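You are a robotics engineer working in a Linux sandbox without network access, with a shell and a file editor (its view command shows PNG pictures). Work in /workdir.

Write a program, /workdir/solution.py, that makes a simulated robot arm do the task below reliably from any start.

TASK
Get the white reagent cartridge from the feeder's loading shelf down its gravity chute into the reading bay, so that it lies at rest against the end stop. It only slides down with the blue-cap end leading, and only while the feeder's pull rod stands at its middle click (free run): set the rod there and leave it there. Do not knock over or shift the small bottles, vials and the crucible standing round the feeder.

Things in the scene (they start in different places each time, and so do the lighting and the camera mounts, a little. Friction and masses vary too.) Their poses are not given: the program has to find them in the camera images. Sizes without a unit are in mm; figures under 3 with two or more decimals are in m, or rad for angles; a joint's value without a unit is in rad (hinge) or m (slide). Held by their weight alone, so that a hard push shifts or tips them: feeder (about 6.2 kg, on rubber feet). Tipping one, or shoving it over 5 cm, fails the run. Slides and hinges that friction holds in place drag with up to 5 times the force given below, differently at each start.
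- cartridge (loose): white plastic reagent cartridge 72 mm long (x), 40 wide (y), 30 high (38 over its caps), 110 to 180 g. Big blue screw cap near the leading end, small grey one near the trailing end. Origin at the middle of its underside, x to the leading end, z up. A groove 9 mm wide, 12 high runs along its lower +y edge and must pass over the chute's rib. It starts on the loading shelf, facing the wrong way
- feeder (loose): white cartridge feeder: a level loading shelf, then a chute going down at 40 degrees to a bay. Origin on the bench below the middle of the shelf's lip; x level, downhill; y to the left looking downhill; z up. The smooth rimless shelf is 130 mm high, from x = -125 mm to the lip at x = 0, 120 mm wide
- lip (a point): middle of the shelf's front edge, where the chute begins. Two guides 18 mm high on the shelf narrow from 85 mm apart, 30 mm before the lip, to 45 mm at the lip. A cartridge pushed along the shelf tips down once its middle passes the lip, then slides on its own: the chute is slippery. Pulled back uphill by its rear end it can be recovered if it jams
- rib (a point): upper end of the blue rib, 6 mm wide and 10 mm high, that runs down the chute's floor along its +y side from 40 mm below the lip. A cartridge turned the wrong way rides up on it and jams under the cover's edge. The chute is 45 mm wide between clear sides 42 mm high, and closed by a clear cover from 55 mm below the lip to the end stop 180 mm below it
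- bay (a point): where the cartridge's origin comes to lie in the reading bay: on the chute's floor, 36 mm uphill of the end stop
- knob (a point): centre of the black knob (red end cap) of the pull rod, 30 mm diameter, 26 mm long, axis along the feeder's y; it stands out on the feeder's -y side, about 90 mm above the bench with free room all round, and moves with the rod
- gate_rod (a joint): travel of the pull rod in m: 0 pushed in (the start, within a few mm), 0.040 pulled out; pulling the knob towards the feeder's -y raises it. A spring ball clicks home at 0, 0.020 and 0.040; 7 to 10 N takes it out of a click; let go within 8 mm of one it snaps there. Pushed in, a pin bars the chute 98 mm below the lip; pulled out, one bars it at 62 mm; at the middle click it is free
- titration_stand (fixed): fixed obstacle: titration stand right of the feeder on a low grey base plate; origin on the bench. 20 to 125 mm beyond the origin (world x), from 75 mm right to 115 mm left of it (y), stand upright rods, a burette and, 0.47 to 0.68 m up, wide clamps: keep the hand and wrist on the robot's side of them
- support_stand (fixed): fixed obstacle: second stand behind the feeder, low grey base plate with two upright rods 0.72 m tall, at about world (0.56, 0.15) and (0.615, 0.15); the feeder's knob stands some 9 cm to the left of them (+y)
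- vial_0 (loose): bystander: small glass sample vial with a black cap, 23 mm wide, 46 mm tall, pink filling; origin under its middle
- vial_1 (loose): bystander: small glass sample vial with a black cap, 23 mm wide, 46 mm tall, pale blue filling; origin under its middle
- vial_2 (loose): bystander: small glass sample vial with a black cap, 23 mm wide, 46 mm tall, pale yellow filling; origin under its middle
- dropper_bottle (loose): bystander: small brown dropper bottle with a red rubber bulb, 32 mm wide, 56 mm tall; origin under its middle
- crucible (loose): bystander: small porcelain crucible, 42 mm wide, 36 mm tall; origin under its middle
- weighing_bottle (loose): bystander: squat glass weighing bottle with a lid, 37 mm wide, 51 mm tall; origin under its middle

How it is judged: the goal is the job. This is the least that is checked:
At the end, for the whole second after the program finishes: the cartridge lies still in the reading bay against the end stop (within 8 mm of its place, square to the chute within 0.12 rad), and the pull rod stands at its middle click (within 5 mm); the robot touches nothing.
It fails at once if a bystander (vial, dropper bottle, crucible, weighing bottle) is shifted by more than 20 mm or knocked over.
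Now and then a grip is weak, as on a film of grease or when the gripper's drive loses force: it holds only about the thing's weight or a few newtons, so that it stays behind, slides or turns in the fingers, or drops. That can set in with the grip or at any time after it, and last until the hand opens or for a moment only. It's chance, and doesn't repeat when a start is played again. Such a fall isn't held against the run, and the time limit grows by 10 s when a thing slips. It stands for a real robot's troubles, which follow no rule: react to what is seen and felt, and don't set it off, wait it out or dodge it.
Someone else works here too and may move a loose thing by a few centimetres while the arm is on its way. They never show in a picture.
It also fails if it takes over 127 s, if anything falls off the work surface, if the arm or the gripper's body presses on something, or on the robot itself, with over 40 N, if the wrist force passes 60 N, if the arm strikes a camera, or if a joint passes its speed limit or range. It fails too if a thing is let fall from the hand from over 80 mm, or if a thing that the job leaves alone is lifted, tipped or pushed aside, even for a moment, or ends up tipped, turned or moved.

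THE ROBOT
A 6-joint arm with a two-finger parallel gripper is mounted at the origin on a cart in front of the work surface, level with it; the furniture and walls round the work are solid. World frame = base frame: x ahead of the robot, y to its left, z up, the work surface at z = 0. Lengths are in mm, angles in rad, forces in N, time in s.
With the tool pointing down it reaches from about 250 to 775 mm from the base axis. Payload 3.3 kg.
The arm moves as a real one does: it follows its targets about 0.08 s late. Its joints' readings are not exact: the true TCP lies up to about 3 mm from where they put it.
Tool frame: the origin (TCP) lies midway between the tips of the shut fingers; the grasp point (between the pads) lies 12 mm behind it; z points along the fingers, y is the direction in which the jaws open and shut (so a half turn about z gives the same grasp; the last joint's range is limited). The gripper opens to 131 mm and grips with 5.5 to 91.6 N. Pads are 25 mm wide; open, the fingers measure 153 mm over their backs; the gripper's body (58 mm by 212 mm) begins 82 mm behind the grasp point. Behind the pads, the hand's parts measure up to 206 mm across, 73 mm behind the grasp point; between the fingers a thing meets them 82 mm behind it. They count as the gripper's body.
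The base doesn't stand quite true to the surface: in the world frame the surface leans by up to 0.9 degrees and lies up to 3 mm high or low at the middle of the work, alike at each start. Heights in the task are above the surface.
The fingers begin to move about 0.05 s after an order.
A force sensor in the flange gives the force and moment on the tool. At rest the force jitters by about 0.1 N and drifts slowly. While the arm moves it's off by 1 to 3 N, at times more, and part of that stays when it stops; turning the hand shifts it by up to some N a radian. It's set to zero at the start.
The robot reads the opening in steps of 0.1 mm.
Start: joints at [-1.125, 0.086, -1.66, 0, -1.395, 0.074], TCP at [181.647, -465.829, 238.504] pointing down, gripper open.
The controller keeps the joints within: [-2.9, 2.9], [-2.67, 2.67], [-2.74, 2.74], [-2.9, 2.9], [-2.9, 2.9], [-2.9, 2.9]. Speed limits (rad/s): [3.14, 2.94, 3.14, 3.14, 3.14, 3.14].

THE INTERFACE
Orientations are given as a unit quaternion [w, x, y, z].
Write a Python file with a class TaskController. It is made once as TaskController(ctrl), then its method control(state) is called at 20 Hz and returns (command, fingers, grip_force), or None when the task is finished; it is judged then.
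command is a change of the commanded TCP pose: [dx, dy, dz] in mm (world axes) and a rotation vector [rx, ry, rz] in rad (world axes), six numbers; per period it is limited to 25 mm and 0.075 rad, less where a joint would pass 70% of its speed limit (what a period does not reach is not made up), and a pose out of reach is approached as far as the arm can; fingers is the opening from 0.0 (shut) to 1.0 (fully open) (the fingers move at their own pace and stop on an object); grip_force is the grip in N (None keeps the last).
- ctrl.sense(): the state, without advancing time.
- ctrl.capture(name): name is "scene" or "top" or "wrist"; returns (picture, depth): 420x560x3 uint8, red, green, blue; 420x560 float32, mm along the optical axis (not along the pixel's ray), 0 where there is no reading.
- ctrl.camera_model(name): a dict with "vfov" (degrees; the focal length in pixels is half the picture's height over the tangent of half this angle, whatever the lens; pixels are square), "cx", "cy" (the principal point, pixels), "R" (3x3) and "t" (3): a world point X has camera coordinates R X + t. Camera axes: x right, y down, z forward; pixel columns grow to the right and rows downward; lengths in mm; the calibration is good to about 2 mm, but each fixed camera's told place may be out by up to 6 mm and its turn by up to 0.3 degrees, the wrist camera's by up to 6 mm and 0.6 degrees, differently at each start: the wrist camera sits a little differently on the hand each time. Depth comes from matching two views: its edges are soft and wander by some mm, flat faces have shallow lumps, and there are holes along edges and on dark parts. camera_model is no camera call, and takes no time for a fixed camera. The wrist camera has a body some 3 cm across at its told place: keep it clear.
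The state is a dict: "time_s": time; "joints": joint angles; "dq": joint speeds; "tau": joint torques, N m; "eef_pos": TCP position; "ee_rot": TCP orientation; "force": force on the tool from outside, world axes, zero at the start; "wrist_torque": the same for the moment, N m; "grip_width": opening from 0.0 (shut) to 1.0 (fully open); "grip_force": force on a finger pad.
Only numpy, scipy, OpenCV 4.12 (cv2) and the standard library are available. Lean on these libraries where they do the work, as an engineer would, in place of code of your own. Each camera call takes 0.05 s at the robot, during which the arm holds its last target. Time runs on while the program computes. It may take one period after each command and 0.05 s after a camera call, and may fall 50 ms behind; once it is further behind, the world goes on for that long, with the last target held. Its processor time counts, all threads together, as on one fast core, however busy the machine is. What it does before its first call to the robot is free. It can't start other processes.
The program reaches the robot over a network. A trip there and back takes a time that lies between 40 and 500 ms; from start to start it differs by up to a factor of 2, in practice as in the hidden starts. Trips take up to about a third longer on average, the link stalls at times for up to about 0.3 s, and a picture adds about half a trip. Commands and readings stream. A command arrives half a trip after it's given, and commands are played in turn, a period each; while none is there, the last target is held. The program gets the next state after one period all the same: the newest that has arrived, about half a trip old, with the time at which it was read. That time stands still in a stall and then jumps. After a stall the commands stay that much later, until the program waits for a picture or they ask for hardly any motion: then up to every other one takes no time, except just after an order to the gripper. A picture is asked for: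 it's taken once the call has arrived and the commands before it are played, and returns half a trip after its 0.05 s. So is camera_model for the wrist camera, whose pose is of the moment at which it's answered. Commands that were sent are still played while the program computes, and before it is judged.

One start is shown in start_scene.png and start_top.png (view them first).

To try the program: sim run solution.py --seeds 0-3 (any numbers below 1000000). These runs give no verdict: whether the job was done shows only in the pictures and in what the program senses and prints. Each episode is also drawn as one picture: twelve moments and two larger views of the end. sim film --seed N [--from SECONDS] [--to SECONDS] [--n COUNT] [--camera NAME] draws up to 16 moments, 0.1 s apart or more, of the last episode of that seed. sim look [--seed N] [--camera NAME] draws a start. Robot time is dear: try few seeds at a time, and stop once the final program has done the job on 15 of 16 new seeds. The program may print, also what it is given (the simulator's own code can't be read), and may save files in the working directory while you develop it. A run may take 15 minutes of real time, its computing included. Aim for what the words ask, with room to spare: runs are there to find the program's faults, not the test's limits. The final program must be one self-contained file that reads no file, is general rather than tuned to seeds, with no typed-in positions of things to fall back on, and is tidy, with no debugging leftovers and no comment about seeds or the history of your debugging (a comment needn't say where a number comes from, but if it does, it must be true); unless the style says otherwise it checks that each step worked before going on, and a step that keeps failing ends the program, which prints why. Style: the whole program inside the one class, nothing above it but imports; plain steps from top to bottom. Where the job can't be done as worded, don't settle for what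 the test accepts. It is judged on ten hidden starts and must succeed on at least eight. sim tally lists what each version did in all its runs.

View /workdir/start_scene.png

View /workdir/start_top.png

```bash
cd /workdir; ls -la; sim --help; sim run --help; sim look --help; sim film --help; nproc; python3 -c "import matplotlib; print(matplotlib.__version__)"
```

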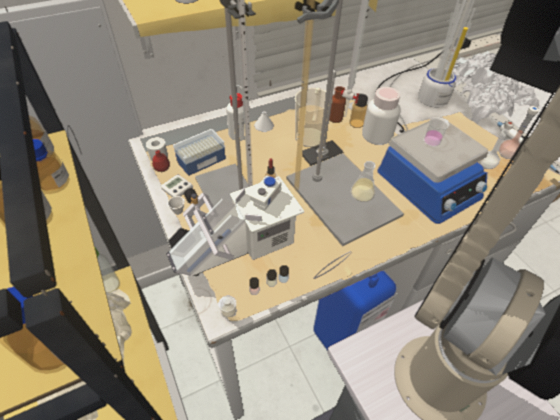

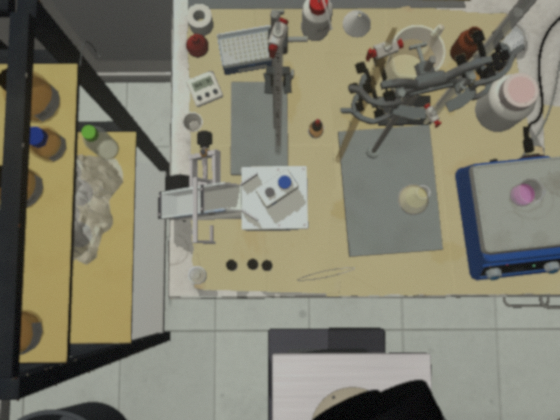

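```text
total 668
drwxr-xr-x  3 agent agent   4096 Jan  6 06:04 .
drwxr-xr-x 23 root  root    4096 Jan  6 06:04 ..
drwxr-xr-x  2 agent agent   4096 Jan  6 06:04 pics
-rw-r--r--  1 agent agent 358924 Jan  1  1970 start_scene.png
-rw-r--r--  1 agent agent 310736 Jan  1  1970 start_top.png
usage: sim [-h] {run,look,film,tally} ...

positional arguments:
  {run,look,film,tally}

options:
  -h, --help            show this help message and exit
usage: sim run [-h] [--seeds SEEDS] [--film] program

positional arguments:
  program

options:
  -h, --help     show this help message and exit
  --seeds SEEDS
  --film
usage: sim look [-h] [--seed SEED] [--camera CAMERA]

options:
  -h, --help       show this help message and exit
  --seed SEED
  --camera CAMERA
usage: sim film [-h] [--seed SEED] [--from START] [--to STOP] [--n N]
                [--camera CAMERA]

options:
  -h, --help       show this help message and exit
  --seed SEED
  --from START
  --to STOP
  --n N
  --camera CAMERA
4
Traceback (most recent call last):
  File "<string>", line 1, in <module>
    import matplotlib; print(matplotlib.__version__)
    ^^^^^^^^^^^^^^^^^
ModuleNotFoundError: No module named 'matplotlib'
```

```bash
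cd /workdir; mkdir -p dev; cat > dev/probe.py <<'E'
import numpy as np, pickle, time
class TaskController:
    def __init__(s, ctrl):
        s.c=ctrl
        d={}
        print(ctrl.sense())
        for n in ("scene","top","wrist"):
            d[n]=(ctrl.capture(n), ctrl.camera_model(n)); print(n,d[n][1], ctrl.sense()['time_s'])
        d['state']=ctrl.sense()
        pickle.dump(d,open('/workdir/dev/p_%d.pkl'%(time.time()*1000),'wb'))
    def control(s,st):
        return None
E
sim run dev/probe.py --seeds 0-3; ls dev pics; python3 -c "import cv2,scipy;print(cv2.__version__,scipy.__version__)"
```

```text
seed 0: ran (3.23 s, 0.22 s of it while the program computed)
  peaks (forces smoothed over 0.04 s; joint_speed as a share of its limit): {'wrist_N': 0.04, 'joint_speed': 0.0}
  printed:
    {'time_s': 0.0, 'joints': array([-1.12501142e+00,  8.64861560e-02, -1.66076885e+00,  1.18148538e-04,
           -1.39520505e+00,  7.39677641e-02]), 'dq': array([ 1.34980964e-03, -9.45810357e-04, -2.87916464e-03, -1.51272789e-03,
           -2.58996442e-03, -5.31784794e-05]), 'tau': array([-3.22824015e-02, -2.21217738e+01,  1.91694043e+01, -9.83260676e-01,
            3.40037899e-02,  2.88134184e-03]), 'eef_pos': array([ 181.58348227, -465.61456231,  238.08798152]), 'ee_rot': array([-2.67885030e-04,  8.25617789e-01, -5.64229629e-01, -3.45999788e-04]), 'force': array([0., 0., 0.]), 'wrist_torque': array([-6.27189659e-05, -8.82475888e-04,  5.33818842e-04]), 'grip_force': 0.0, 'grip_width': 0.9998932764140877}
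    scene {'vfov': 54.78921570710725, 'cx': 278.7612013642958, 'cy': 209.62331672277594, 'R': array([[-0.47432433, -0.87999208, -0.02510722],
           [-0.66349818,  0.37608553, -0.64678423],
           [ 0.57860746, -0.2901269 , -0.76225966]]), 't': array([320.18109339, 310.13491092, 741.15671044])} 0.5333
    top {'vfov': 33.8406973611772, 'cx': 278.24891648549146, 'cy': 199.76848080243343, 'R': array([[ 0.00260107, -0.99997919, -0.00590419],
           [-0.98688311, -0.00161388, -0.16142839],
           [ 0.16141551,  0.00624663, -0.98686677]]), 't': array([ 153.58015501,  483.94825877, 1336.18457672])} 1.025
    wrist {'vfov': 65.8848547021322, 'cx': 280.7113783567404, 'cy': 213.06665177732313, 'R': array([[-9.31568238e-01, -3.63566486e-01,  1.65851883e-04],
           [-3.54672688e-01,  9.08879712e-01,  2.19419585e-01],
           [-7.99243467e-02,  2.04345493e-01, -9.75630575e-01]]), 't': array([-13.13727823, 458.83468374, 536.04657616])} 1.775
seed 1: ran (4.09 s, 0.16 s of it while the program computed)
  peaks (forces smoothed over 0.04 s; joint_speed as a share of its limit): {'wrist_N': 0.04, 'joint_speed': 0.0}
  printed:
    {'time_s': 0.0, 'joints': array([-1.12499646e+00,  8.64998647e-02, -1.66078971e+00,  1.03259044e-04,
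           -1.39520082e+00,  7.40073300e-02]), 'dq': array([-0.00054131,  0.0003873 , -0.00247582, -0.00048838,  0.00267242,
            0.00233298]), 'tau': array([-3.07565073e-02, -2.21310008e+01,  1.91728869e+01, -9.82215700e-01,
            4.17794069e-02,  6.61936518e-03]), 'eef_pos': array([ 181.58241079, -465.60687243,  238.07219554]), 'ee_rot': array([-2.69145581e-04,  8.25611577e-01, -5.64238708e-01, -3.62808982e-04]), 'force': array([0., 0., 0.]), 'wrist_torque': array([0.0102284 , 0.00681854, 0.00385417]), 'grip_force': 0.0, 'grip_width': 0.9998932764140877}
    scene {'vfov': 54.78921570710725, 'cx': 278.7612013642958, 'cy': 209.62331672277594, 'R': array([[-0.42498241, -0.90513978, -0.01057958],
           [-0.68114282,  0.32746502, -0.65483671],
           [ 0.5961832 , -0.27108788, -0.75569633]]), 't': array([345.54268994, 340.40284379, 727.503995  ])} 0.5
    top {'vfov': 33.8406973611772, 'cx': 278.24891648549146, 'cy': 199.76848080243343, 'R': array([[-0.0191314 , -0.99980869, -0.00407166],
           [-0.99036987,  0.01950898, -0.1370654 ],
           [ 0.13711861,  0.0014102 , -0.99055363]]), 't': array([ 146.00239383,  447.06647556, 1343.91988765])} 1.3
    wrist {'vfov': 65.8848547021322, 'cx': 280.7113783567404, 'cy': 213.06665177732313, 'R': array([[-9.31568319e-01, -3.63566279e-01,  1.65953021e-04],
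           [-3.54672463e-01,  9.08879790e-01,  2.19419625e-01],
           [-7.99244082e-02,  2.04345513e-01, -9.75630566e-01]]), 't': array([-13.1410063 , 458.83561076, 536.0413666 ])} 2.5833
seed 2: ran (4.13 s, 0.17 s of it while the program computed)
  peaks (forces smoothed over 0.04 s; joint_speed as a share of its limit): {'wrist_N': 0.04, 'joint_speed': 0.0}
  printed:
    {'time_s': 0.0, 'joints': array([-1.12497633e+00,  8.65003767e-02, -1.66078009e+00,  1.16753623e-04,
           -1.39521709e+00,  7.40193306e-02]), 'dq': array([-0.00088234, -0.00132012,  0.00159849,  0.00061212,  0.00134733,
           -0.00206403]), 'tau': array([-3.22571234e-02, -2.21372034e+01,  1.91691293e+01, -9.83400951e-01,
            3.46422724e-02, -5.00191167e-03]), 'eef_pos': array([ 181.59524513, -465.5997228 ,  238.07574516]), 'ee_rot': array([-2.76683889e-04,  8.25613203e-01, -5.64236325e-01, -3.62580422e-04]), 'force': array([0., 0., 0.]), 'wrist_torque': array([-0.00015702,  0.00148596,  0.00112055]), 'grip_force': 0.0, 'grip_width': 0.9998932764140877}
    scene {'vfov': 54.78921570710725, 'cx': 278.7612013642958, 'cy': 209.62331672277594, 'R': array([[-0.43946159, -0.89823935, -0.00629072],
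           [-0.68197273,  0.33819525, -0.64848838],
           [ 0.58462527, -0.28069564, -0.76119856]]), 't': array([312.73092669, 327.09145721, 746.33476143])} 0.6583
    top {'vfov': 33.8406973611772, 'cx': 278.24891648549146, 'cy': 199.76848080243343, 'R': array([[-0.0291455 , -0.9994545 , -0.01553223],
           [-0.98714997,  0.03122217, -0.15671669],
           [ 0.15711615,  0.01076505, -0.98752146]]), 't': array([ 156.83372756,  463.34438957, 1363.92867329])} 1.3917
    wrist {'vfov': 65.8848547021322, 'cx': 280.7113783567404, 'cy': 213.06665177732313, 'R': array([[-9.31568305e-01, -3.63566315e-01,  1.66010020e-04],
           [-3.54672500e-01,  9.08879815e-01,  2.19419462e-01],
           [-7.99244085e-02,  2.04345337e-01, -9.75630602e-01]]), 't': array([-13.14696512, 458.8448718 , 536.03808253])} 2.6083
seed 3: ran (4.58 s, 0.17 s of it while the program computed)
  peaks (forces smoothed over 0.04 s; joint_speed as a share of its limit): {'wrist_N': 0.04, 'joint_speed': 0.0}
  printed:
    {'time_s': 0.0, 'joints': array([-1.12499084e+00,  8.64976852e-02, -1.66079503e+00,  1.15053701e-04,
           -1.39518069e+00,  7.39994482e-02]), 'dq': array([-0.0013327 ,  0.00127159,  0.00015873,  0.0011565 , -0.00084996,
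           -0.00142182]), 'tau': array([-3.81464539e-02, -2.21476243e+01,  1.91675441e+01, -9.75506672e-01,
            3.79627293e-02, -9.42346863e-04]), 'eef_pos': array([ 181.59070772, -465.60835009,  238.07021901]), 'ee_rot': array([-2.69906668e-04,  8.25614807e-01, -5.64233987e-01, -3.52546338e-04]), 'force': array([0., 0., 0.]), 'wrist_torque': array([-0.00805225,  0.0012612 ,  0.00613843]), 'grip_force': 0.0, 'grip_width': 0.9998932764140877}
    scene {'vfov': 54.78921570710725, 'cx': 278.7612013642958, 'cy': 209.62331672277594, 'R': array([[-0.40461027, -0.91442284,  0.01101817],
           [-0.69931971,  0.30162365, -0.64805487],
           [ 0.58927284, -0.26991488, -0.76151394]]), 't': array([322.45055734, 345.30717006, 743.63198122])} 0.7583
    top {'vfov': 33.8406973611772, 'cx': 278.24891648549146, 'cy': 199.76848080243343, 'R': array([[-0.01241364, -0.99984304, -0.01264139],
           [-0.98945571,  0.01410718, -0.14414707],
           [ 0.14430278,  0.0107187 , -0.98947553]]), 't': array([ 148.3681362 ,  462.55832592, 1362.59946844])} 1.7
    wrist {'vfov': 65.8848547021322, 'cx': 280.7113783567404, 'cy': 213.06665177732313, 'R': array([[-9.31568332e-01, -3.63566246e-01,  1.65945470e-04],
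           [-3.54672430e-01,  9.08879798e-01,  2.19419642e-01],
           [-7.99244000e-02,  2.04345534e-01, -9.75630562e-01]]), 't': array([-13.14013767, 458.83712096, 536.04373487])} 3.0167
4 run
dev:
p_1799215551400.pkl
p_1799215551472.pkl
p_1799215553049.pkl
p_1799215553330.pkl
probe.py

pics:
4.12.0 1.16.1
```

```bash
cd /workdir; cat > dev/lib.py <<'E'
import numpy as np, pickle, cv2, glob
def cloud(dep,m):
    f=210/np.tan(np.radians(m['vfov'])/2)
    v,u=np.mgrid[:420,:560]
    P=np.dstack([(u-m['cx'])/f*dep,(v-m['cy'])/f*dep,dep])
    return (P-m['t'])@m['R']
def ortho(img,dep,m,x0,x1,y0,y1,s=2.0,zmax=300,r=2):
    P=cloud(dep,m)[dep>0]; C=img[dep>0]
    k=(P[:,2]<zmax); P=P[k];C=C[k]; o=np.argsort(P[:,2]);P=P[o];C=C[o]
    H=int((x1-x0)*s);W=int((y1-y0)*s)
    A=np.zeros((H,W,3),np.uint8);Z=np.zeros((H,W),np.uint8)
    for p,c in zip(P,C):
        q=(int((y1-p[1])*s),int((x1-p[0])*s))
        if 0<=q[0]<W and 0<=q[1]<H:
            cv2.circle(A,q,r,tuple(int(x) for x in c[::-1]),-1);cv2.circle(Z,q,r,int(np.clip(p[2]*255/200,1,255)),-1)
    Z=cv2.applyColorMap(Z,cv2.COLORMAP_TURBO)
    for I in (A,Z):
      for x in range(int(x0//50*50),int(x1),50):
        cv2.putText(I,str(x),(0,int((x1-x)*s)),0,.4,(255,255,255));cv2.line(I,(0,int((x1-x)*s)),(12,int((x1-x)*s)),(255,255,255))
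      for y in range(int(y0//50*50),int(y1),50):
        cv2.putText(I,str(y),(int((y1-y)*s),20),0,.4,(255,255,255));cv2.line(I,(int((y1-y)*s),0),(int((y1-y)*s),10),(255,255,255))
    return np.hstack([A,Z])
E
cat > dev/v.py <<'E'
from lib import *
fs=sorted(glob.glob('p_*.pkl'))
T=[];S=[]
for f in fs:
    d=pickle.load(open(f,'rb'))
    for n in ('scene','top','wrist'): m=d[n][1]; print(n,-m['R'].T@m['t'])
    T.append(cv2.resize(d['top'][0][0][90:310,140:360,::-1],None,fx=3,fy=3,interpolation=cv2.INTER_CUBIC))
    S.append(cv2.resize(d['scene'][0][0][120:340,130:350,::-1],None,fx=3,fy=3,interpolation=cv2.INTER_CUBIC))
cv2.imwrite('t.png',np.vstack([np.hstack(T[:2]),np.hstack(T[2:])]))
cv2.imwrite('s.png',np.vstack([np.hstack(S[:2]),np.hstack(S[2:])]))
d=pickle.load(open(fs[0],'rb'))
cv2.imwrite('o.png',np.vstack([ortho(*d[n][0],d[n][1],250,650,0,420,1.7,300,2) for n in('top','scene')]))
cv2.imwrite('w.png',d['wrist'][0][0][...,::-1])
E
cd dev; python3 v.py
```

View /workdir/dev/t.png

View /workdir/dev/s.png

View /workdir/dev/o.png

View /workdir/dev/w.png

```text
scene [-71.19516839 380.1490765  773.58308707]
top [ 261.51997864  146.01134337 1397.6659088 ]
wrist [ 193.34103206 -531.3405108   422.30829238]
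scene [-55.01314418 398.5119272  776.33607878]
top [ 261.2779743   135.3574595  1393.09654199]
wrist [ 193.33740001 -531.34168802  422.30298459]
scene [-66.25520893 391.42068295 786.51129895]
top [ 262.895881    127.21415782 1416.81083208]
wrist [ 193.33891455 -531.34324364  422.30495385]
scene [-75.82548018 379.77935889 782.19125866]
top [ 247.66617746  127.59879276 1421.95860695]
wrist [ 193.33488834 -531.35151853  422.29784477]
```

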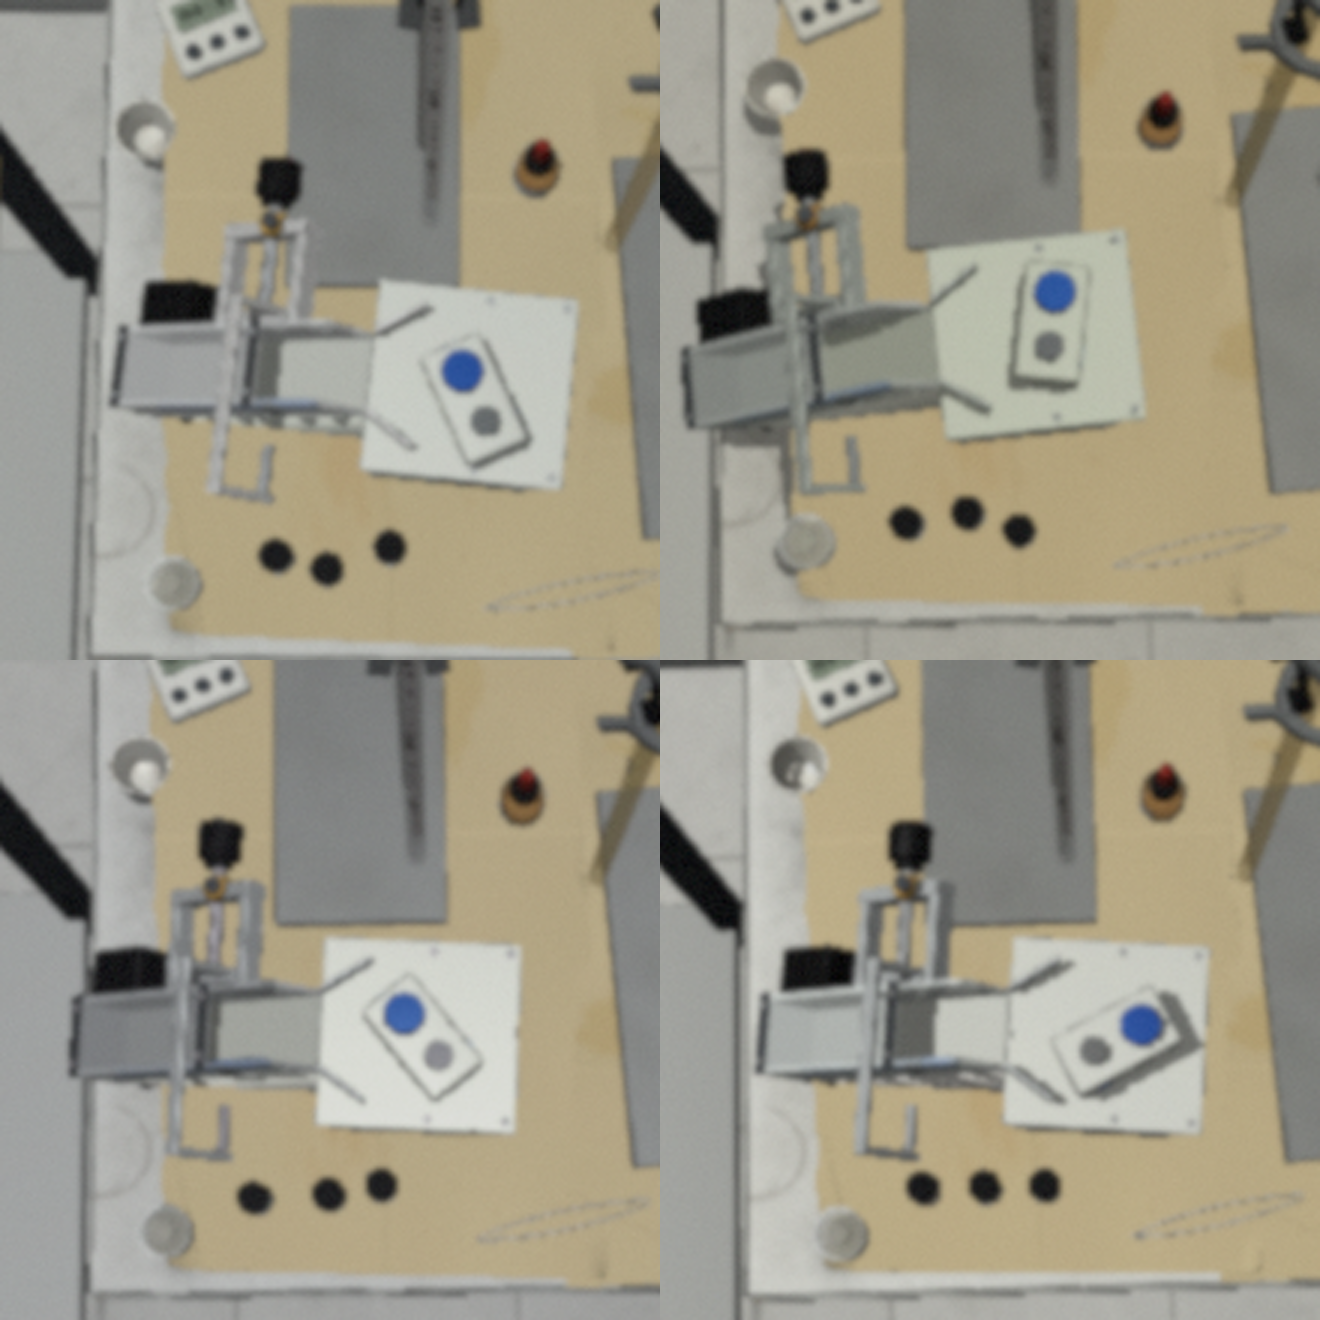

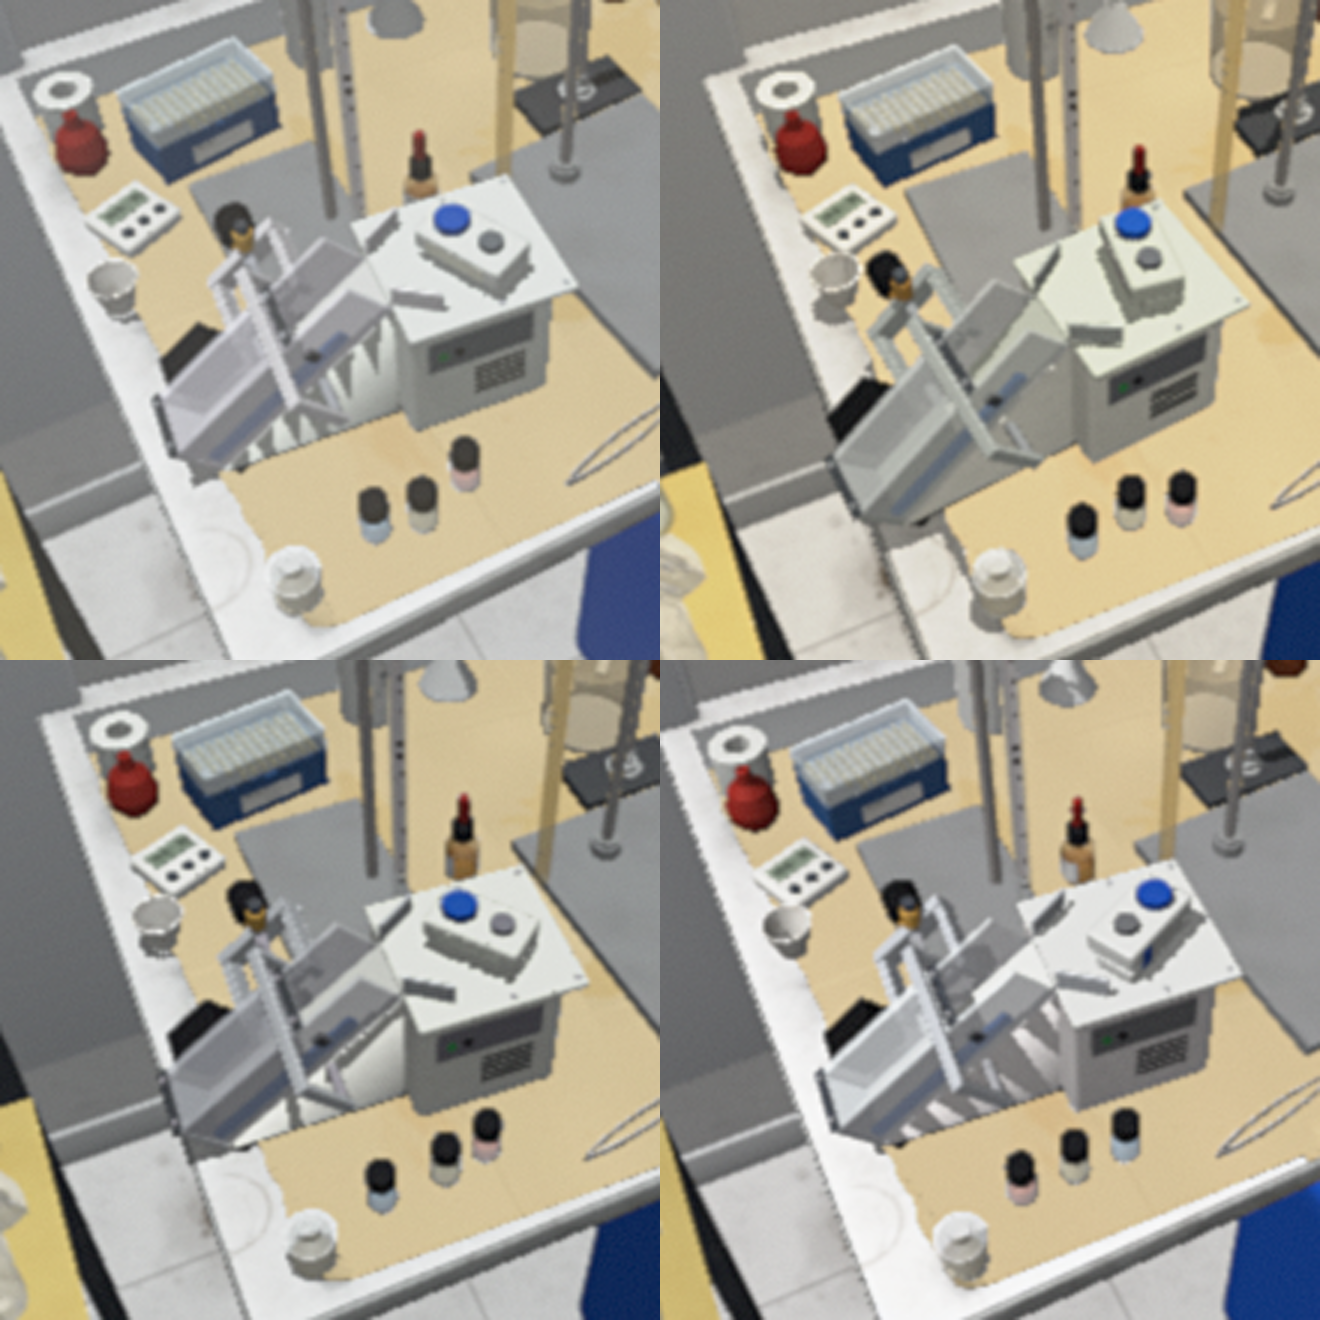

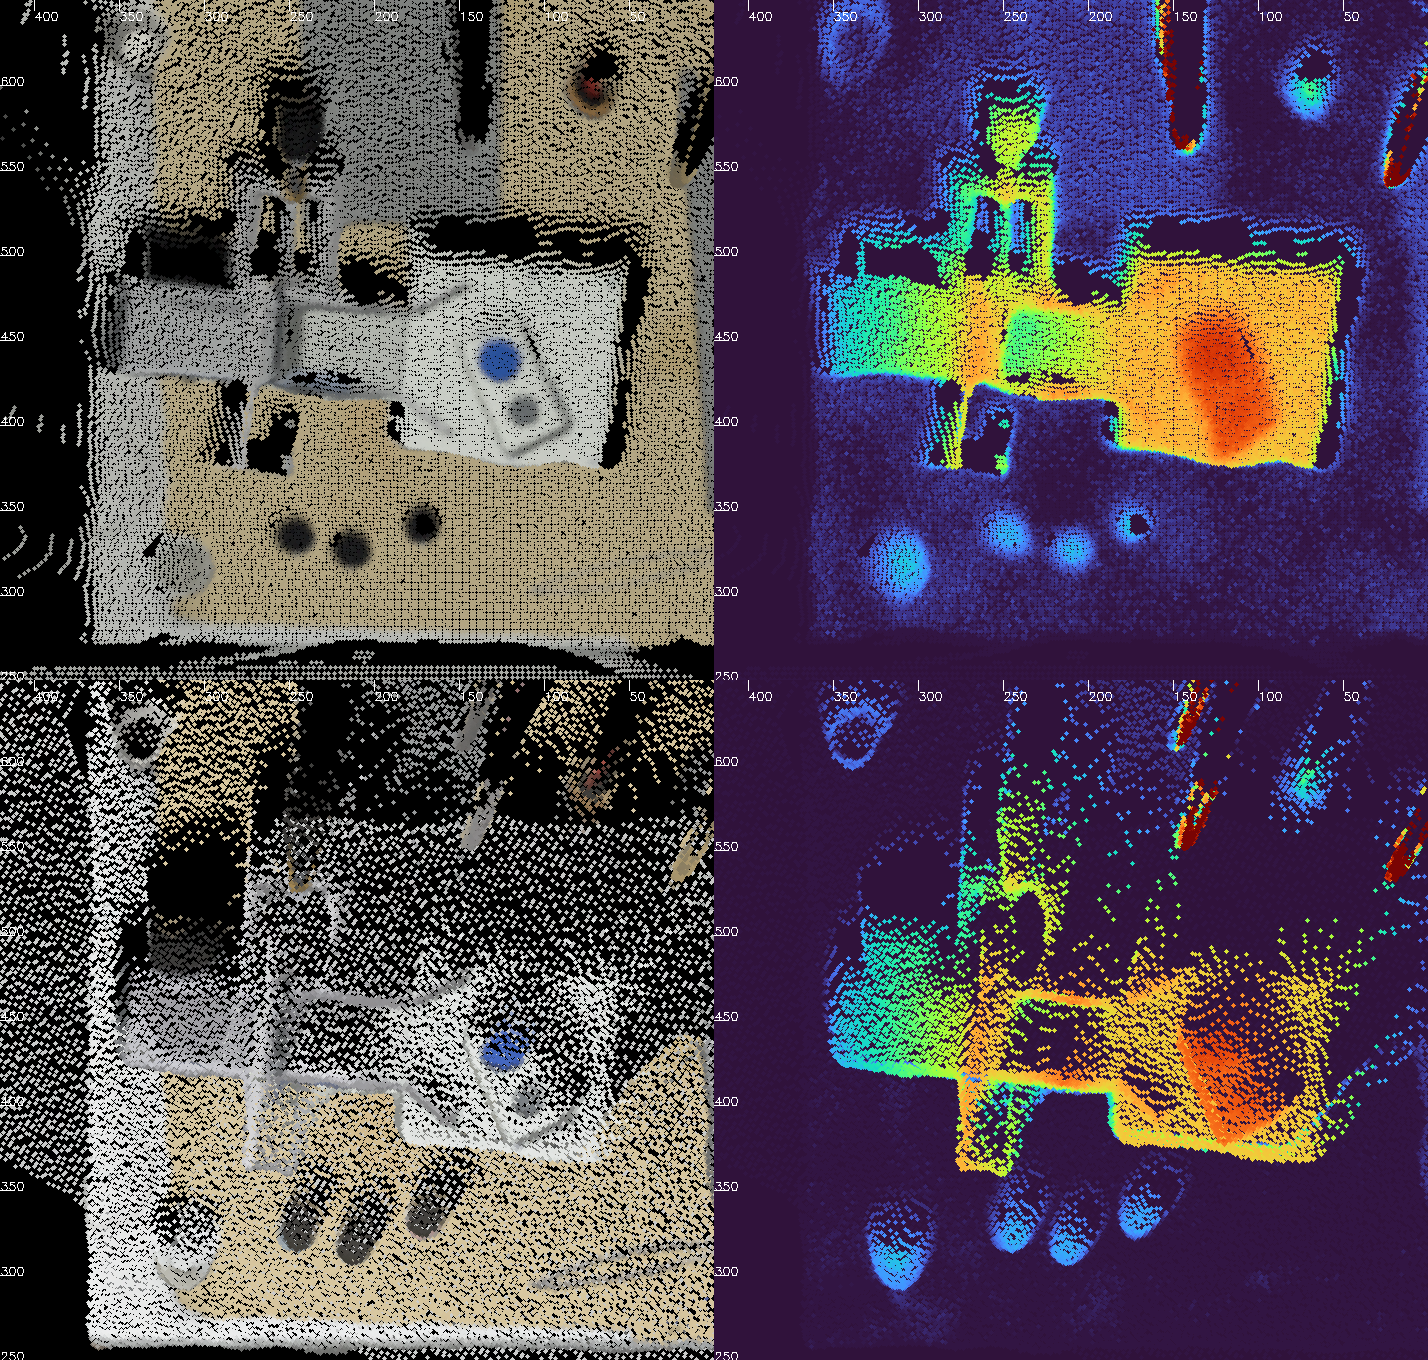

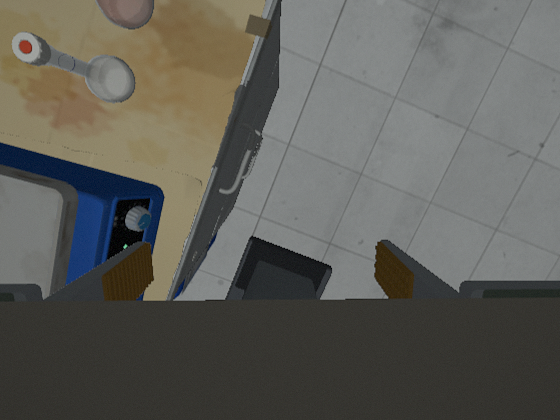

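```bash
cd /workdir/dev; cat > v2.py <<'E'
from lib import *
fs=sorted(glob.glob('p_*.pkl'))
W=[]
for f in fs:
    d=pickle.load(open(f,'rb'))
    I=d['wrist'][0][0][...,::-1]; D=d['wrist'][0][1]
    Dc=cv2.applyColorMap(np.clip((D-100)*2,0,255).astype(np.uint8),cv2.COLORMAP_TURBO)
    W.append(cv2.resize(np.hstack([I[225:310,85:175],I[225:310,360:450],Dc[225:310,85:175],Dc[225:310,360:450]]),None,fx=4,fy=4,interpolation=cv2.INTER_NEAREST))
cv2.imwrite('w.png',np.vstack(W))
# obstacles above 200mm
A=np.zeros((1000,1300,3),np.uint8)
for f in fs[:2]:
  d=pickle.load(open(f,'rb'))
  for n in ('top','scene'):
    D=d[n][0][1]
    g=cv2.dilate(D,np.ones((3,3)))-cv2.erode(D,np.ones((3,3)))
    P=cloud(D,d[n][1])[(D>0)&(g<25)]
    P=P[P[:,2]>190];P=P[np.argsort(-P[:,2])]
    col=cv2.applyColorMap(np.clip(P[:,2]/900*255,0,255).astype(np.uint8)[:,None],cv2.COLORMAP_TURBO)[:,0]
    for p,c in zip(P,col): cv2.circle(A,(int(750-p[1]),int(900-p[0])),1,tuple(map(int,c)),-1)
for x in range(0,900,100): cv2.putText(A,str(x),(0,900-x),0,.5,(255,255,255));cv2.line(A,(0,900-x),(1300,900-x),(60,60,60))
for y in range(-500,750,100): cv2.putText(A,str(y),(750-y,15),0,.5,(255,255,255));cv2.line(A,(750-y,0),(750-y,1000),(60,60,60))
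for z in range(0,900,100): cv2.putText(A,str(z),(100+z,980),0,.7,tuple(map(int,cv2.applyColorMap(np.uint8([[z/900*255]]),cv2.COLORMAP_TURBO)[0,0])),2)
cv2.imwrite('o.png',A)
E
python3 v2.py; cd ..; sim look --seed 1; ls pics
```

View /workdir/dev/w.png

View /workdir/dev/o.png

```text
picture: /workdir/pics/look_1.png
look_1.png
```

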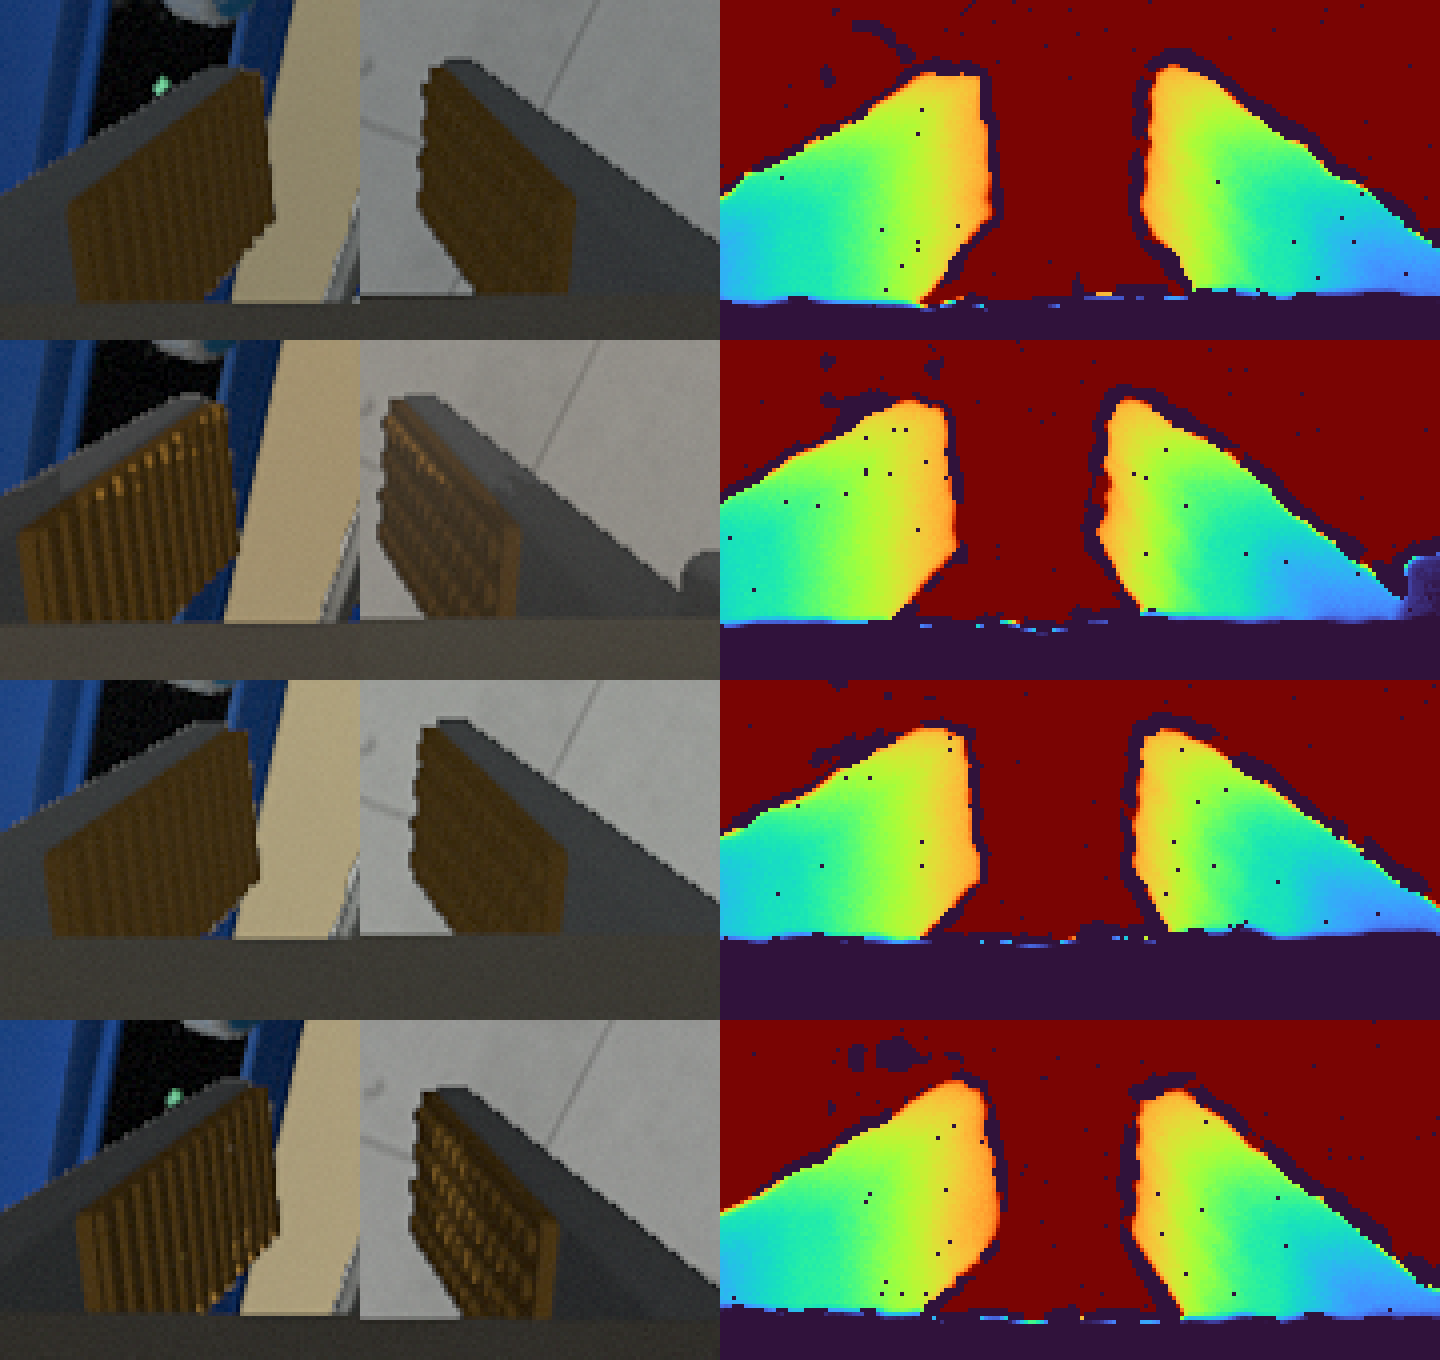

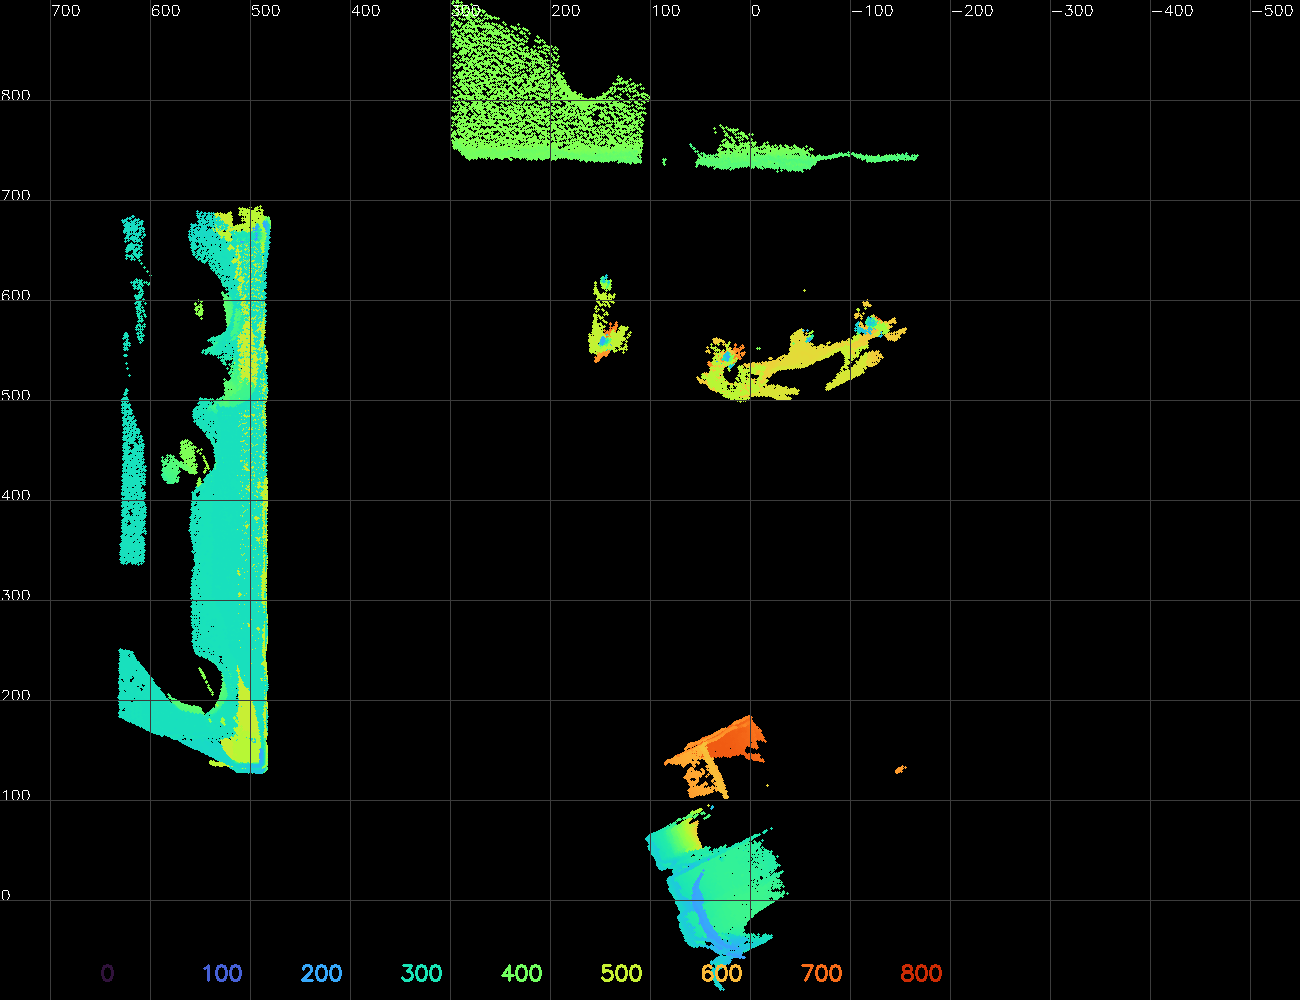

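View /workdir/pics/look_1.png

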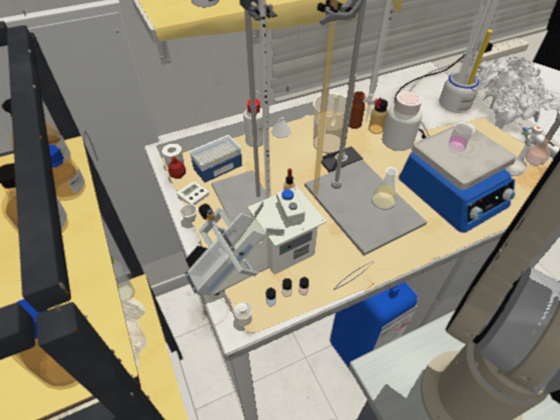

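```bash
cd /workdir; cat > dev/probe2.py <<'E'
import numpy as np, pickle, time, cv2
from scipy.spatial.transform import Rotation as Rot
def cloud(dep,m):
    f=210/np.tan(np.radians(m['vfov'])/2)
    v,u=np.mgrid[:420,:560]
    P=np.dstack([(u-m['cx'])/f*dep,(v-m['cy'])/f*dep,dep])
    return (P-m['t'])@m['R']
def down(yaw,tilt=0): return Rot.from_euler('z',yaw)*Rot.from_euler('x',np.pi+tilt)
class TaskController:
    def __init__(s, ctrl):
        s.c=ctrl; s.st=ctrl.sense(); s.p=s.st['eef_pos'].copy(); s.R=Rot.from_quat(s.st['ee_rot'],scalar_first=True)
        s.g=s.run(); s.d={}; s.log=[]; s.f=1.
    def control(s,st):
        s.st=st; s.log.append((st,s.p.copy()))
        return next(s.g,None)
    def move(s,p,R,v=250,w=1.):
        dp=np.array(p)-s.p; dr=(R*s.R.inv()).as_rotvec()
        n=int(max(np.linalg.norm(dp)/v,np.linalg.norm(dr)/w,.3)*1.5*20)
        t=np.linspace(0,1,n+1); u=np.diff(t*t*(3-2*t))
        for k in u:
            s.p=s.p+dp*k
            yield np.r_[dp*k,dr*k],s.f,None
        s.R=R
        for i in range(5): yield np.zeros(6),s.f,None
    def snap(s,k,n='wrist'):
        im=s.c.capture(n); st=s.c.sense(); s.d[k]=(im,s.c.camera_model(n),st)
        print(k,st['time_s'],st['joints'].round(2),(st['eef_pos']-s.p).round(2),st['force'].round(1))
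    def run(s):
        s.snap('top','top'); s.snap('w0')
        (I,D),m,_=s.d['top']; P=cloud(D,m)
        k=(P[...,2]>120)&(P[...,2]<180)&(P[...,0]>300)&(P[...,0]<520)&(P[...,1]>0)&(P[...,1]<300)
        k=cv2.morphologyEx(k.astype(np.uint8),cv2.MORPH_OPEN,np.ones((35,35)))>0
        c=P[k].mean(0); print(c)
        yield from s.move([380,0,280],down(0))
        yield from s.move([c[0],c[1],240],down(0)); s.snap('a')
        yield from s.move([c[0],c[1],190],down(0)); s.snap('b')
        yield from s.move([c[0]-40,c[1],220],down(0))
        yield from s.move([c[0]-40,c[1],220],down(1.57)); s.snap('c')
        yield from s.move([c[0]-40,c[1],220],down(0))
        yield from s.move([c[0],c[1]+160,230],down(0)); s.snap('d')
        yield from s.move([c[0],c[1]+160,200],down(0,-.5))
        yield from s.move([c[0]+120,c[1]+155,150],down(0,-.5)); s.snap('e')
        s.f=0.
        for i in range(30): yield np.zeros(6),s.f,None
        s.snap('f'); s.snap('scene','scene')
        s.d['log']=s.log
        pickle.dump(s.d,open('/workdir/dev/q_%d.pkl'%(time.time()*1000),'wb'))
E
python3 -c "
from scipy.spatial.transform import Rotation as Rot
import numpy as np
print((Rot.from_euler('x',np.pi-.5)).as_matrix().round(2))"; sim run dev/probe2.py --seeds 0-1
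```

```text
[[ 1.    0.    0.  ]
 [ 0.   -0.88 -0.48]
 [ 0.    0.48 -0.88]]
seed 0: stopped at 4.54 s: the program stopped with an error, or used up its computing time (4.54 s)
  peaks (forces smoothed over 0.04 s; joint_speed as a share of its limit): {'wrist_N': 2.35, 'joint_speed': 0.22}
  printed:
    /workdir/dev/probe2.py:33: RuntimeWarning: Mean of empty slice.
      c=P[k].mean(0); print(c)
    numpy/_core/_methods.py:136: RuntimeWarning: invalid value encountered in divide
      ret = um.true_divide(
    Traceback (most recent call last):
      File "/workdir/dev/probe2.py", line 15, in control
        return next(s.g,None)
      File "/workdir/dev/probe2.py", line 35, in run
        yield from s.move([c[0],c[1],240],down(0)); s.snap('a')
        ^^^^^^^^^^^^^^^^^^^^^^^^^^^^^^^^^^^^^^^^^^
      File "/workdir/dev/probe2.py", line 18, in move
        n=int(max(np.linalg.norm(dp)/v,np.linalg.norm(dr)/w,.3)*1.5*20)
    ValueError: cannot convert float NaN to integer
    top 0.3333 [-1.13  0.09 -1.66  0.   -1.4   0.07] [-0.    0.01 -0.02] [-0.   0.2 -0.2]
    w0 0.8167 [-1.13  0.09 -1.66  0.   -1.4   0.07] [ 0.  0. -0.] [-0.1 -0.3 -0.1]
    [nan nan nan]
seed 1: stopped at 5.11 s: the program stopped with an error, or used up its computing time (5.11 s)
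  peaks (forces smoothed over 0.04 s; joint_speed as a share of its limit): {'wrist_N': 1.32, 'joint_speed': 0.22}
  printed:
    /workdir/dev/probe2.py:33: RuntimeWarning: Mean of empty slice.
      c=P[k].mean(0); print(c)
    numpy/_core/_methods.py:136: RuntimeWarning: invalid value encountered in divide
      ret = um.true_divide(
    Traceback (most recent call last):
      File "/workdir/dev/probe2.py", line 15, in control
        return next(s.g,None)
      File "/workdir/dev/probe2.py", line 35, in run
        yield from s.move([c[0],c[1],240],down(0)); s.snap('a')
        ^^^^^^^^^^^^^^^^^^^^^^^^^^^^^^^^^^^^^^^^^^
      File "/workdir/dev/probe2.py", line 18, in move
        n=int(max(np.linalg.norm(dp)/v,np.linalg.norm(dr)/w,.3)*1.5*20)
    ValueError: cannot convert float NaN to integer
    top 0.5 [-1.13  0.09 -1.66  0.   -1.4   0.07] [-0.   -0.    0.01] [ 0.2 -0.1  0.2]
    w0 1.1083 [-1.12  0.09 -1.66  0.   -1.4   0.07] [ 0.01  0.02 -0.01] [-0.2  0.2  0.1]
    [nan nan nan]
seed 0 drawn, picture: /workdir/pics/film_6_0.png
seed 1 drawn, picture: /workdir/pics/film_6_1.png
2 run
```

```bash
cd /workdir; sed -i 's/k=cv2.morphologyEx(k.astype(np.uint8),cv2.MORPH_OPEN,np.ones((35,35)))>0/k=(cv2.morphologyEx(cv2.medianBlur(k.astype(np.uint8),7),cv2.MORPH_OPEN,np.ones((35,35)))>0)\&k/' dev/probe2.py
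cd dev; python3 -c "
from lib import *
for f in sorted(glob.glob('p_*')):
    (I,D),m=pickle.load(open(f,'rb'))['top'];P=cloud(D,m)
    k=(P[...,2]>120)&(P[...,2]<180)&(P[...,0]>300)&(P[...,0]<520)&(P[...,1]>0)&(P[...,1]<300)
    k=(cv2.morphologyEx(cv2.medianBlur(k.astype(np.uint8),7),cv2.MORPH_OPEN,np.ones((35,35)))>0)&k
    print(k.sum(),P[k].mean(0),np.percentile(P[k][:,2],[10,30,50,95]))
"
```

```text
3540 [433.79537276 120.54904422 141.31616201] [129.14872708 132.25625138 135.12856626 168.29862656]
3526 [432.7222922  164.0066433  138.87086071] [127.53559819 130.58314371 133.28510897 163.97927904]
3322 [420.69113728 141.70536863 140.71807628] [129.22109669 132.29756604 135.0321776  165.74312154]
3385 [422.48761521 125.04168307 143.40822221] [131.79500834 135.50149983 138.5103356  170.55373668]
```

```bash
cd /workdir; sed -i 's/c\[1\]+160/c[1]+140/; s/c\[1\]+155/c[1]+140/; s/down(0,-.5)/down(0,-.3)/' dev/probe2.py; sim run dev/probe2.py --seeds 0-1; cd dev; cat > v3.py <<'E'
from lib import *
for i,f in enumerate(sorted(glob.glob('q_*'))):
    d=pickle.load(open(f,'rb'))
    T=[d[k][0][0][...,::-1] for k in ('a','b','c','d','e','f')]
    cv2.imwrite('w%d.png'%i,np.vstack([np.hstack(T[:3]),np.hstack(T[3:])]))
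E
python3 v3.py
```

View /workdir/dev/w0.png

View /workdir/dev/w1.png

```text
seed 0: ran (23.35 s)
  peaks (forces smoothed over 0.04 s; joint_speed as a share of its limit): {'wrist_N': 2.35, 'joint_speed': 0.32}
  printed:
    top 0.3333 [-1.13  0.09 -1.66  0.   -1.4   0.07] [-0.    0.01 -0.02] [-0.   0.2 -0.2]
    w0 0.8167 [-1.13  0.09 -1.66  0.   -1.4   0.07] [ 0.  0. -0.] [-0.1 -0.3 -0.1]
    [433.67153568 120.93773666 140.82506444]
    a 5.95 [ 0.36 -0.04 -1.79  0.   -1.4   0.35] [-0.14  0.5  -0.14] [-4.8 -2.3 -0.2]
    b 7.4417 [ 0.35 -0.01 -1.87 -0.   -1.29  0.35] [-0.31 -0.39  0.48] [-5.2 -1.7  0.2]
    c 11.6167 [ 0.39 -0.13 -1.91 -0.   -1.36 -1.18] [-0.01 -0.33  0.28] [-3.8 -8.6 -0.4]
    d 16.1 [ 0.61  0.11 -1.66 -0.   -1.38  0.61] [ 0.03 -0.28 -0.16] [-4.9 -1.9 -0.1]
    e 18.675 [ 0.63  0.56 -1.31 -0.24 -1.45  0.69] [ 0.37 -0.21  0.36] [-5.1 -2.3 -0.8]
    f 21.0167 [ 0.63  0.56 -1.32 -0.24 -1.45  0.69] [ 0.13 -0.4   0.41] [-5.2 -2.  -0.7]
    scene 21.8667 [ 0.63  0.56 -1.32 -0.24 -1.45  0.69] [ 0.14 -0.39  0.42] [-4.8 -2.1 -0.7]
seed 1: stopped at 20.07 s: the arm or the gripper's body pressed on something with over 40 N (arm wrist1 on black_rack_c7) (20.07 s, 0.07 s of it while the program computed)
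  peaks (forces smoothed over 0.04 s; joint_speed as a share of its limit): {'wrist_N': 10.9, 'joint_speed': 0.32}
  printed:
    top 0.5667 [-1.13  0.09 -1.66  0.   -1.4   0.07] [-0.    0.    0.02] [0.1 0.1 0. ]
    w0 1.3833 [-1.13  0.09 -1.66  0.   -1.4   0.07] [ 0.   -0.01  0.01] [-0.   0.1 -0. ]
    [432.49835875 162.21304043 139.41842525]
    a 7.2333 [ 0.44 -0.01 -1.76 -0.   -1.4   0.44] [ 0.02  0.14 -0.18] [1.3 3.2 0. ]
    b 9.175 [ 0.44  0.02 -1.84 -0.   -1.29  0.44] [-0.73 -0.63 -0.51] [1.4 3.4 0.3]
    c 13.8 [ 0.48 -0.1  -1.88 -0.   -1.36 -1.09] [-0.04 -0.33  0.26] [-2.3  6.   0.3]
    d 18.6583 [ 0.68  0.16 -1.6  -0.   -1.38  0.68] [0.33 0.38 0.34] [ 1.4  3.3 -0. ]
seed 0 drawn, picture: /workdir/pics/film_8_0.png
seed 1 drawn, picture: /workdir/pics/film_8_1.png
2 run
```

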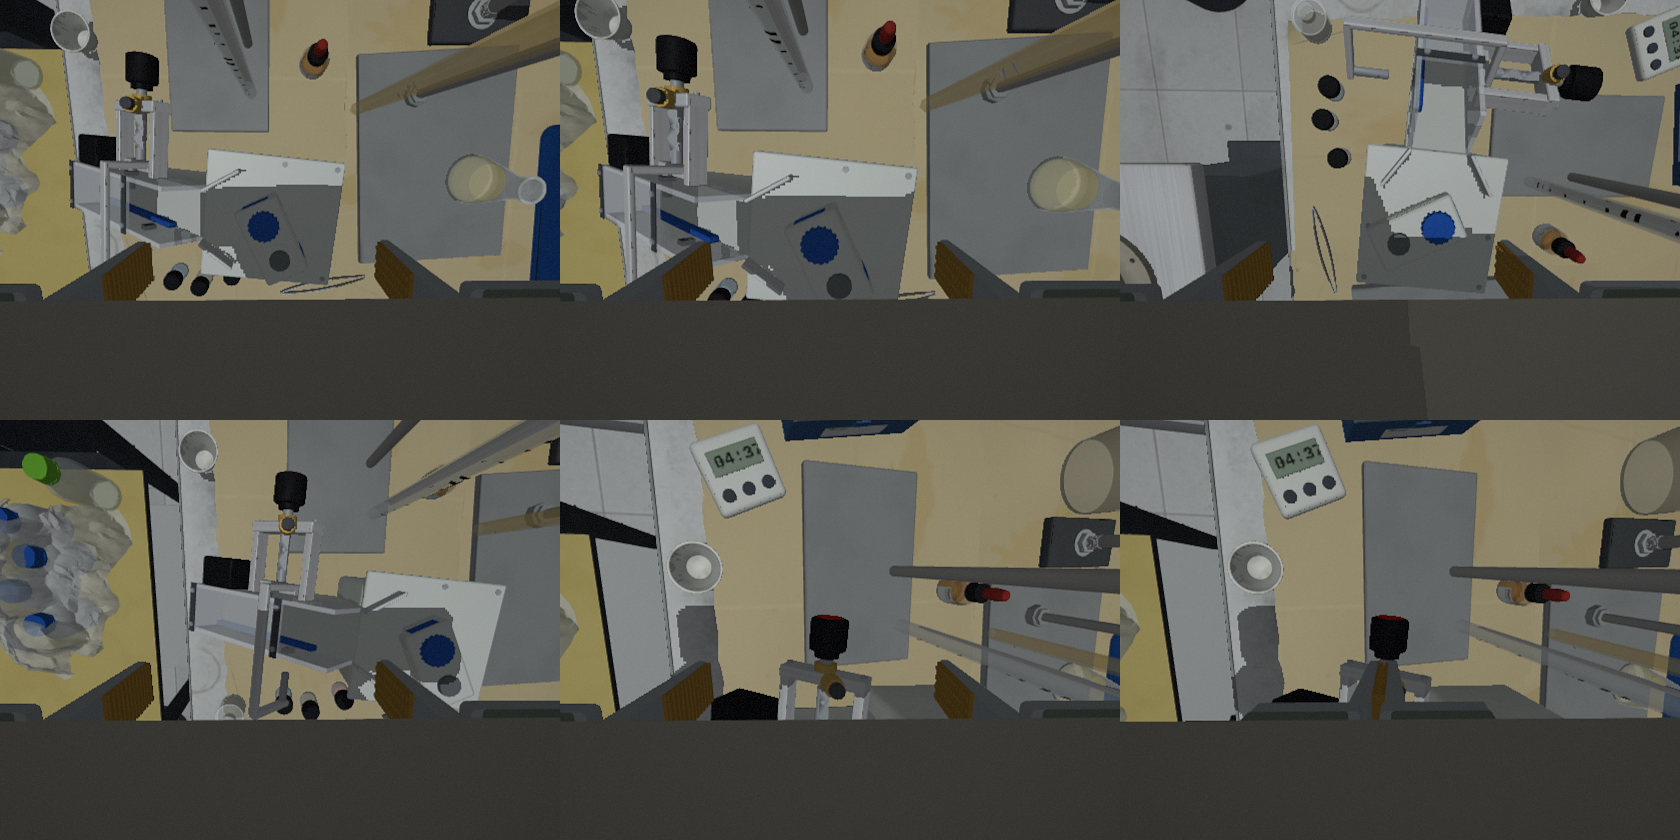

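```text
The path /workdir/dev/w1.png does not exist. Please provide a valid path.
```

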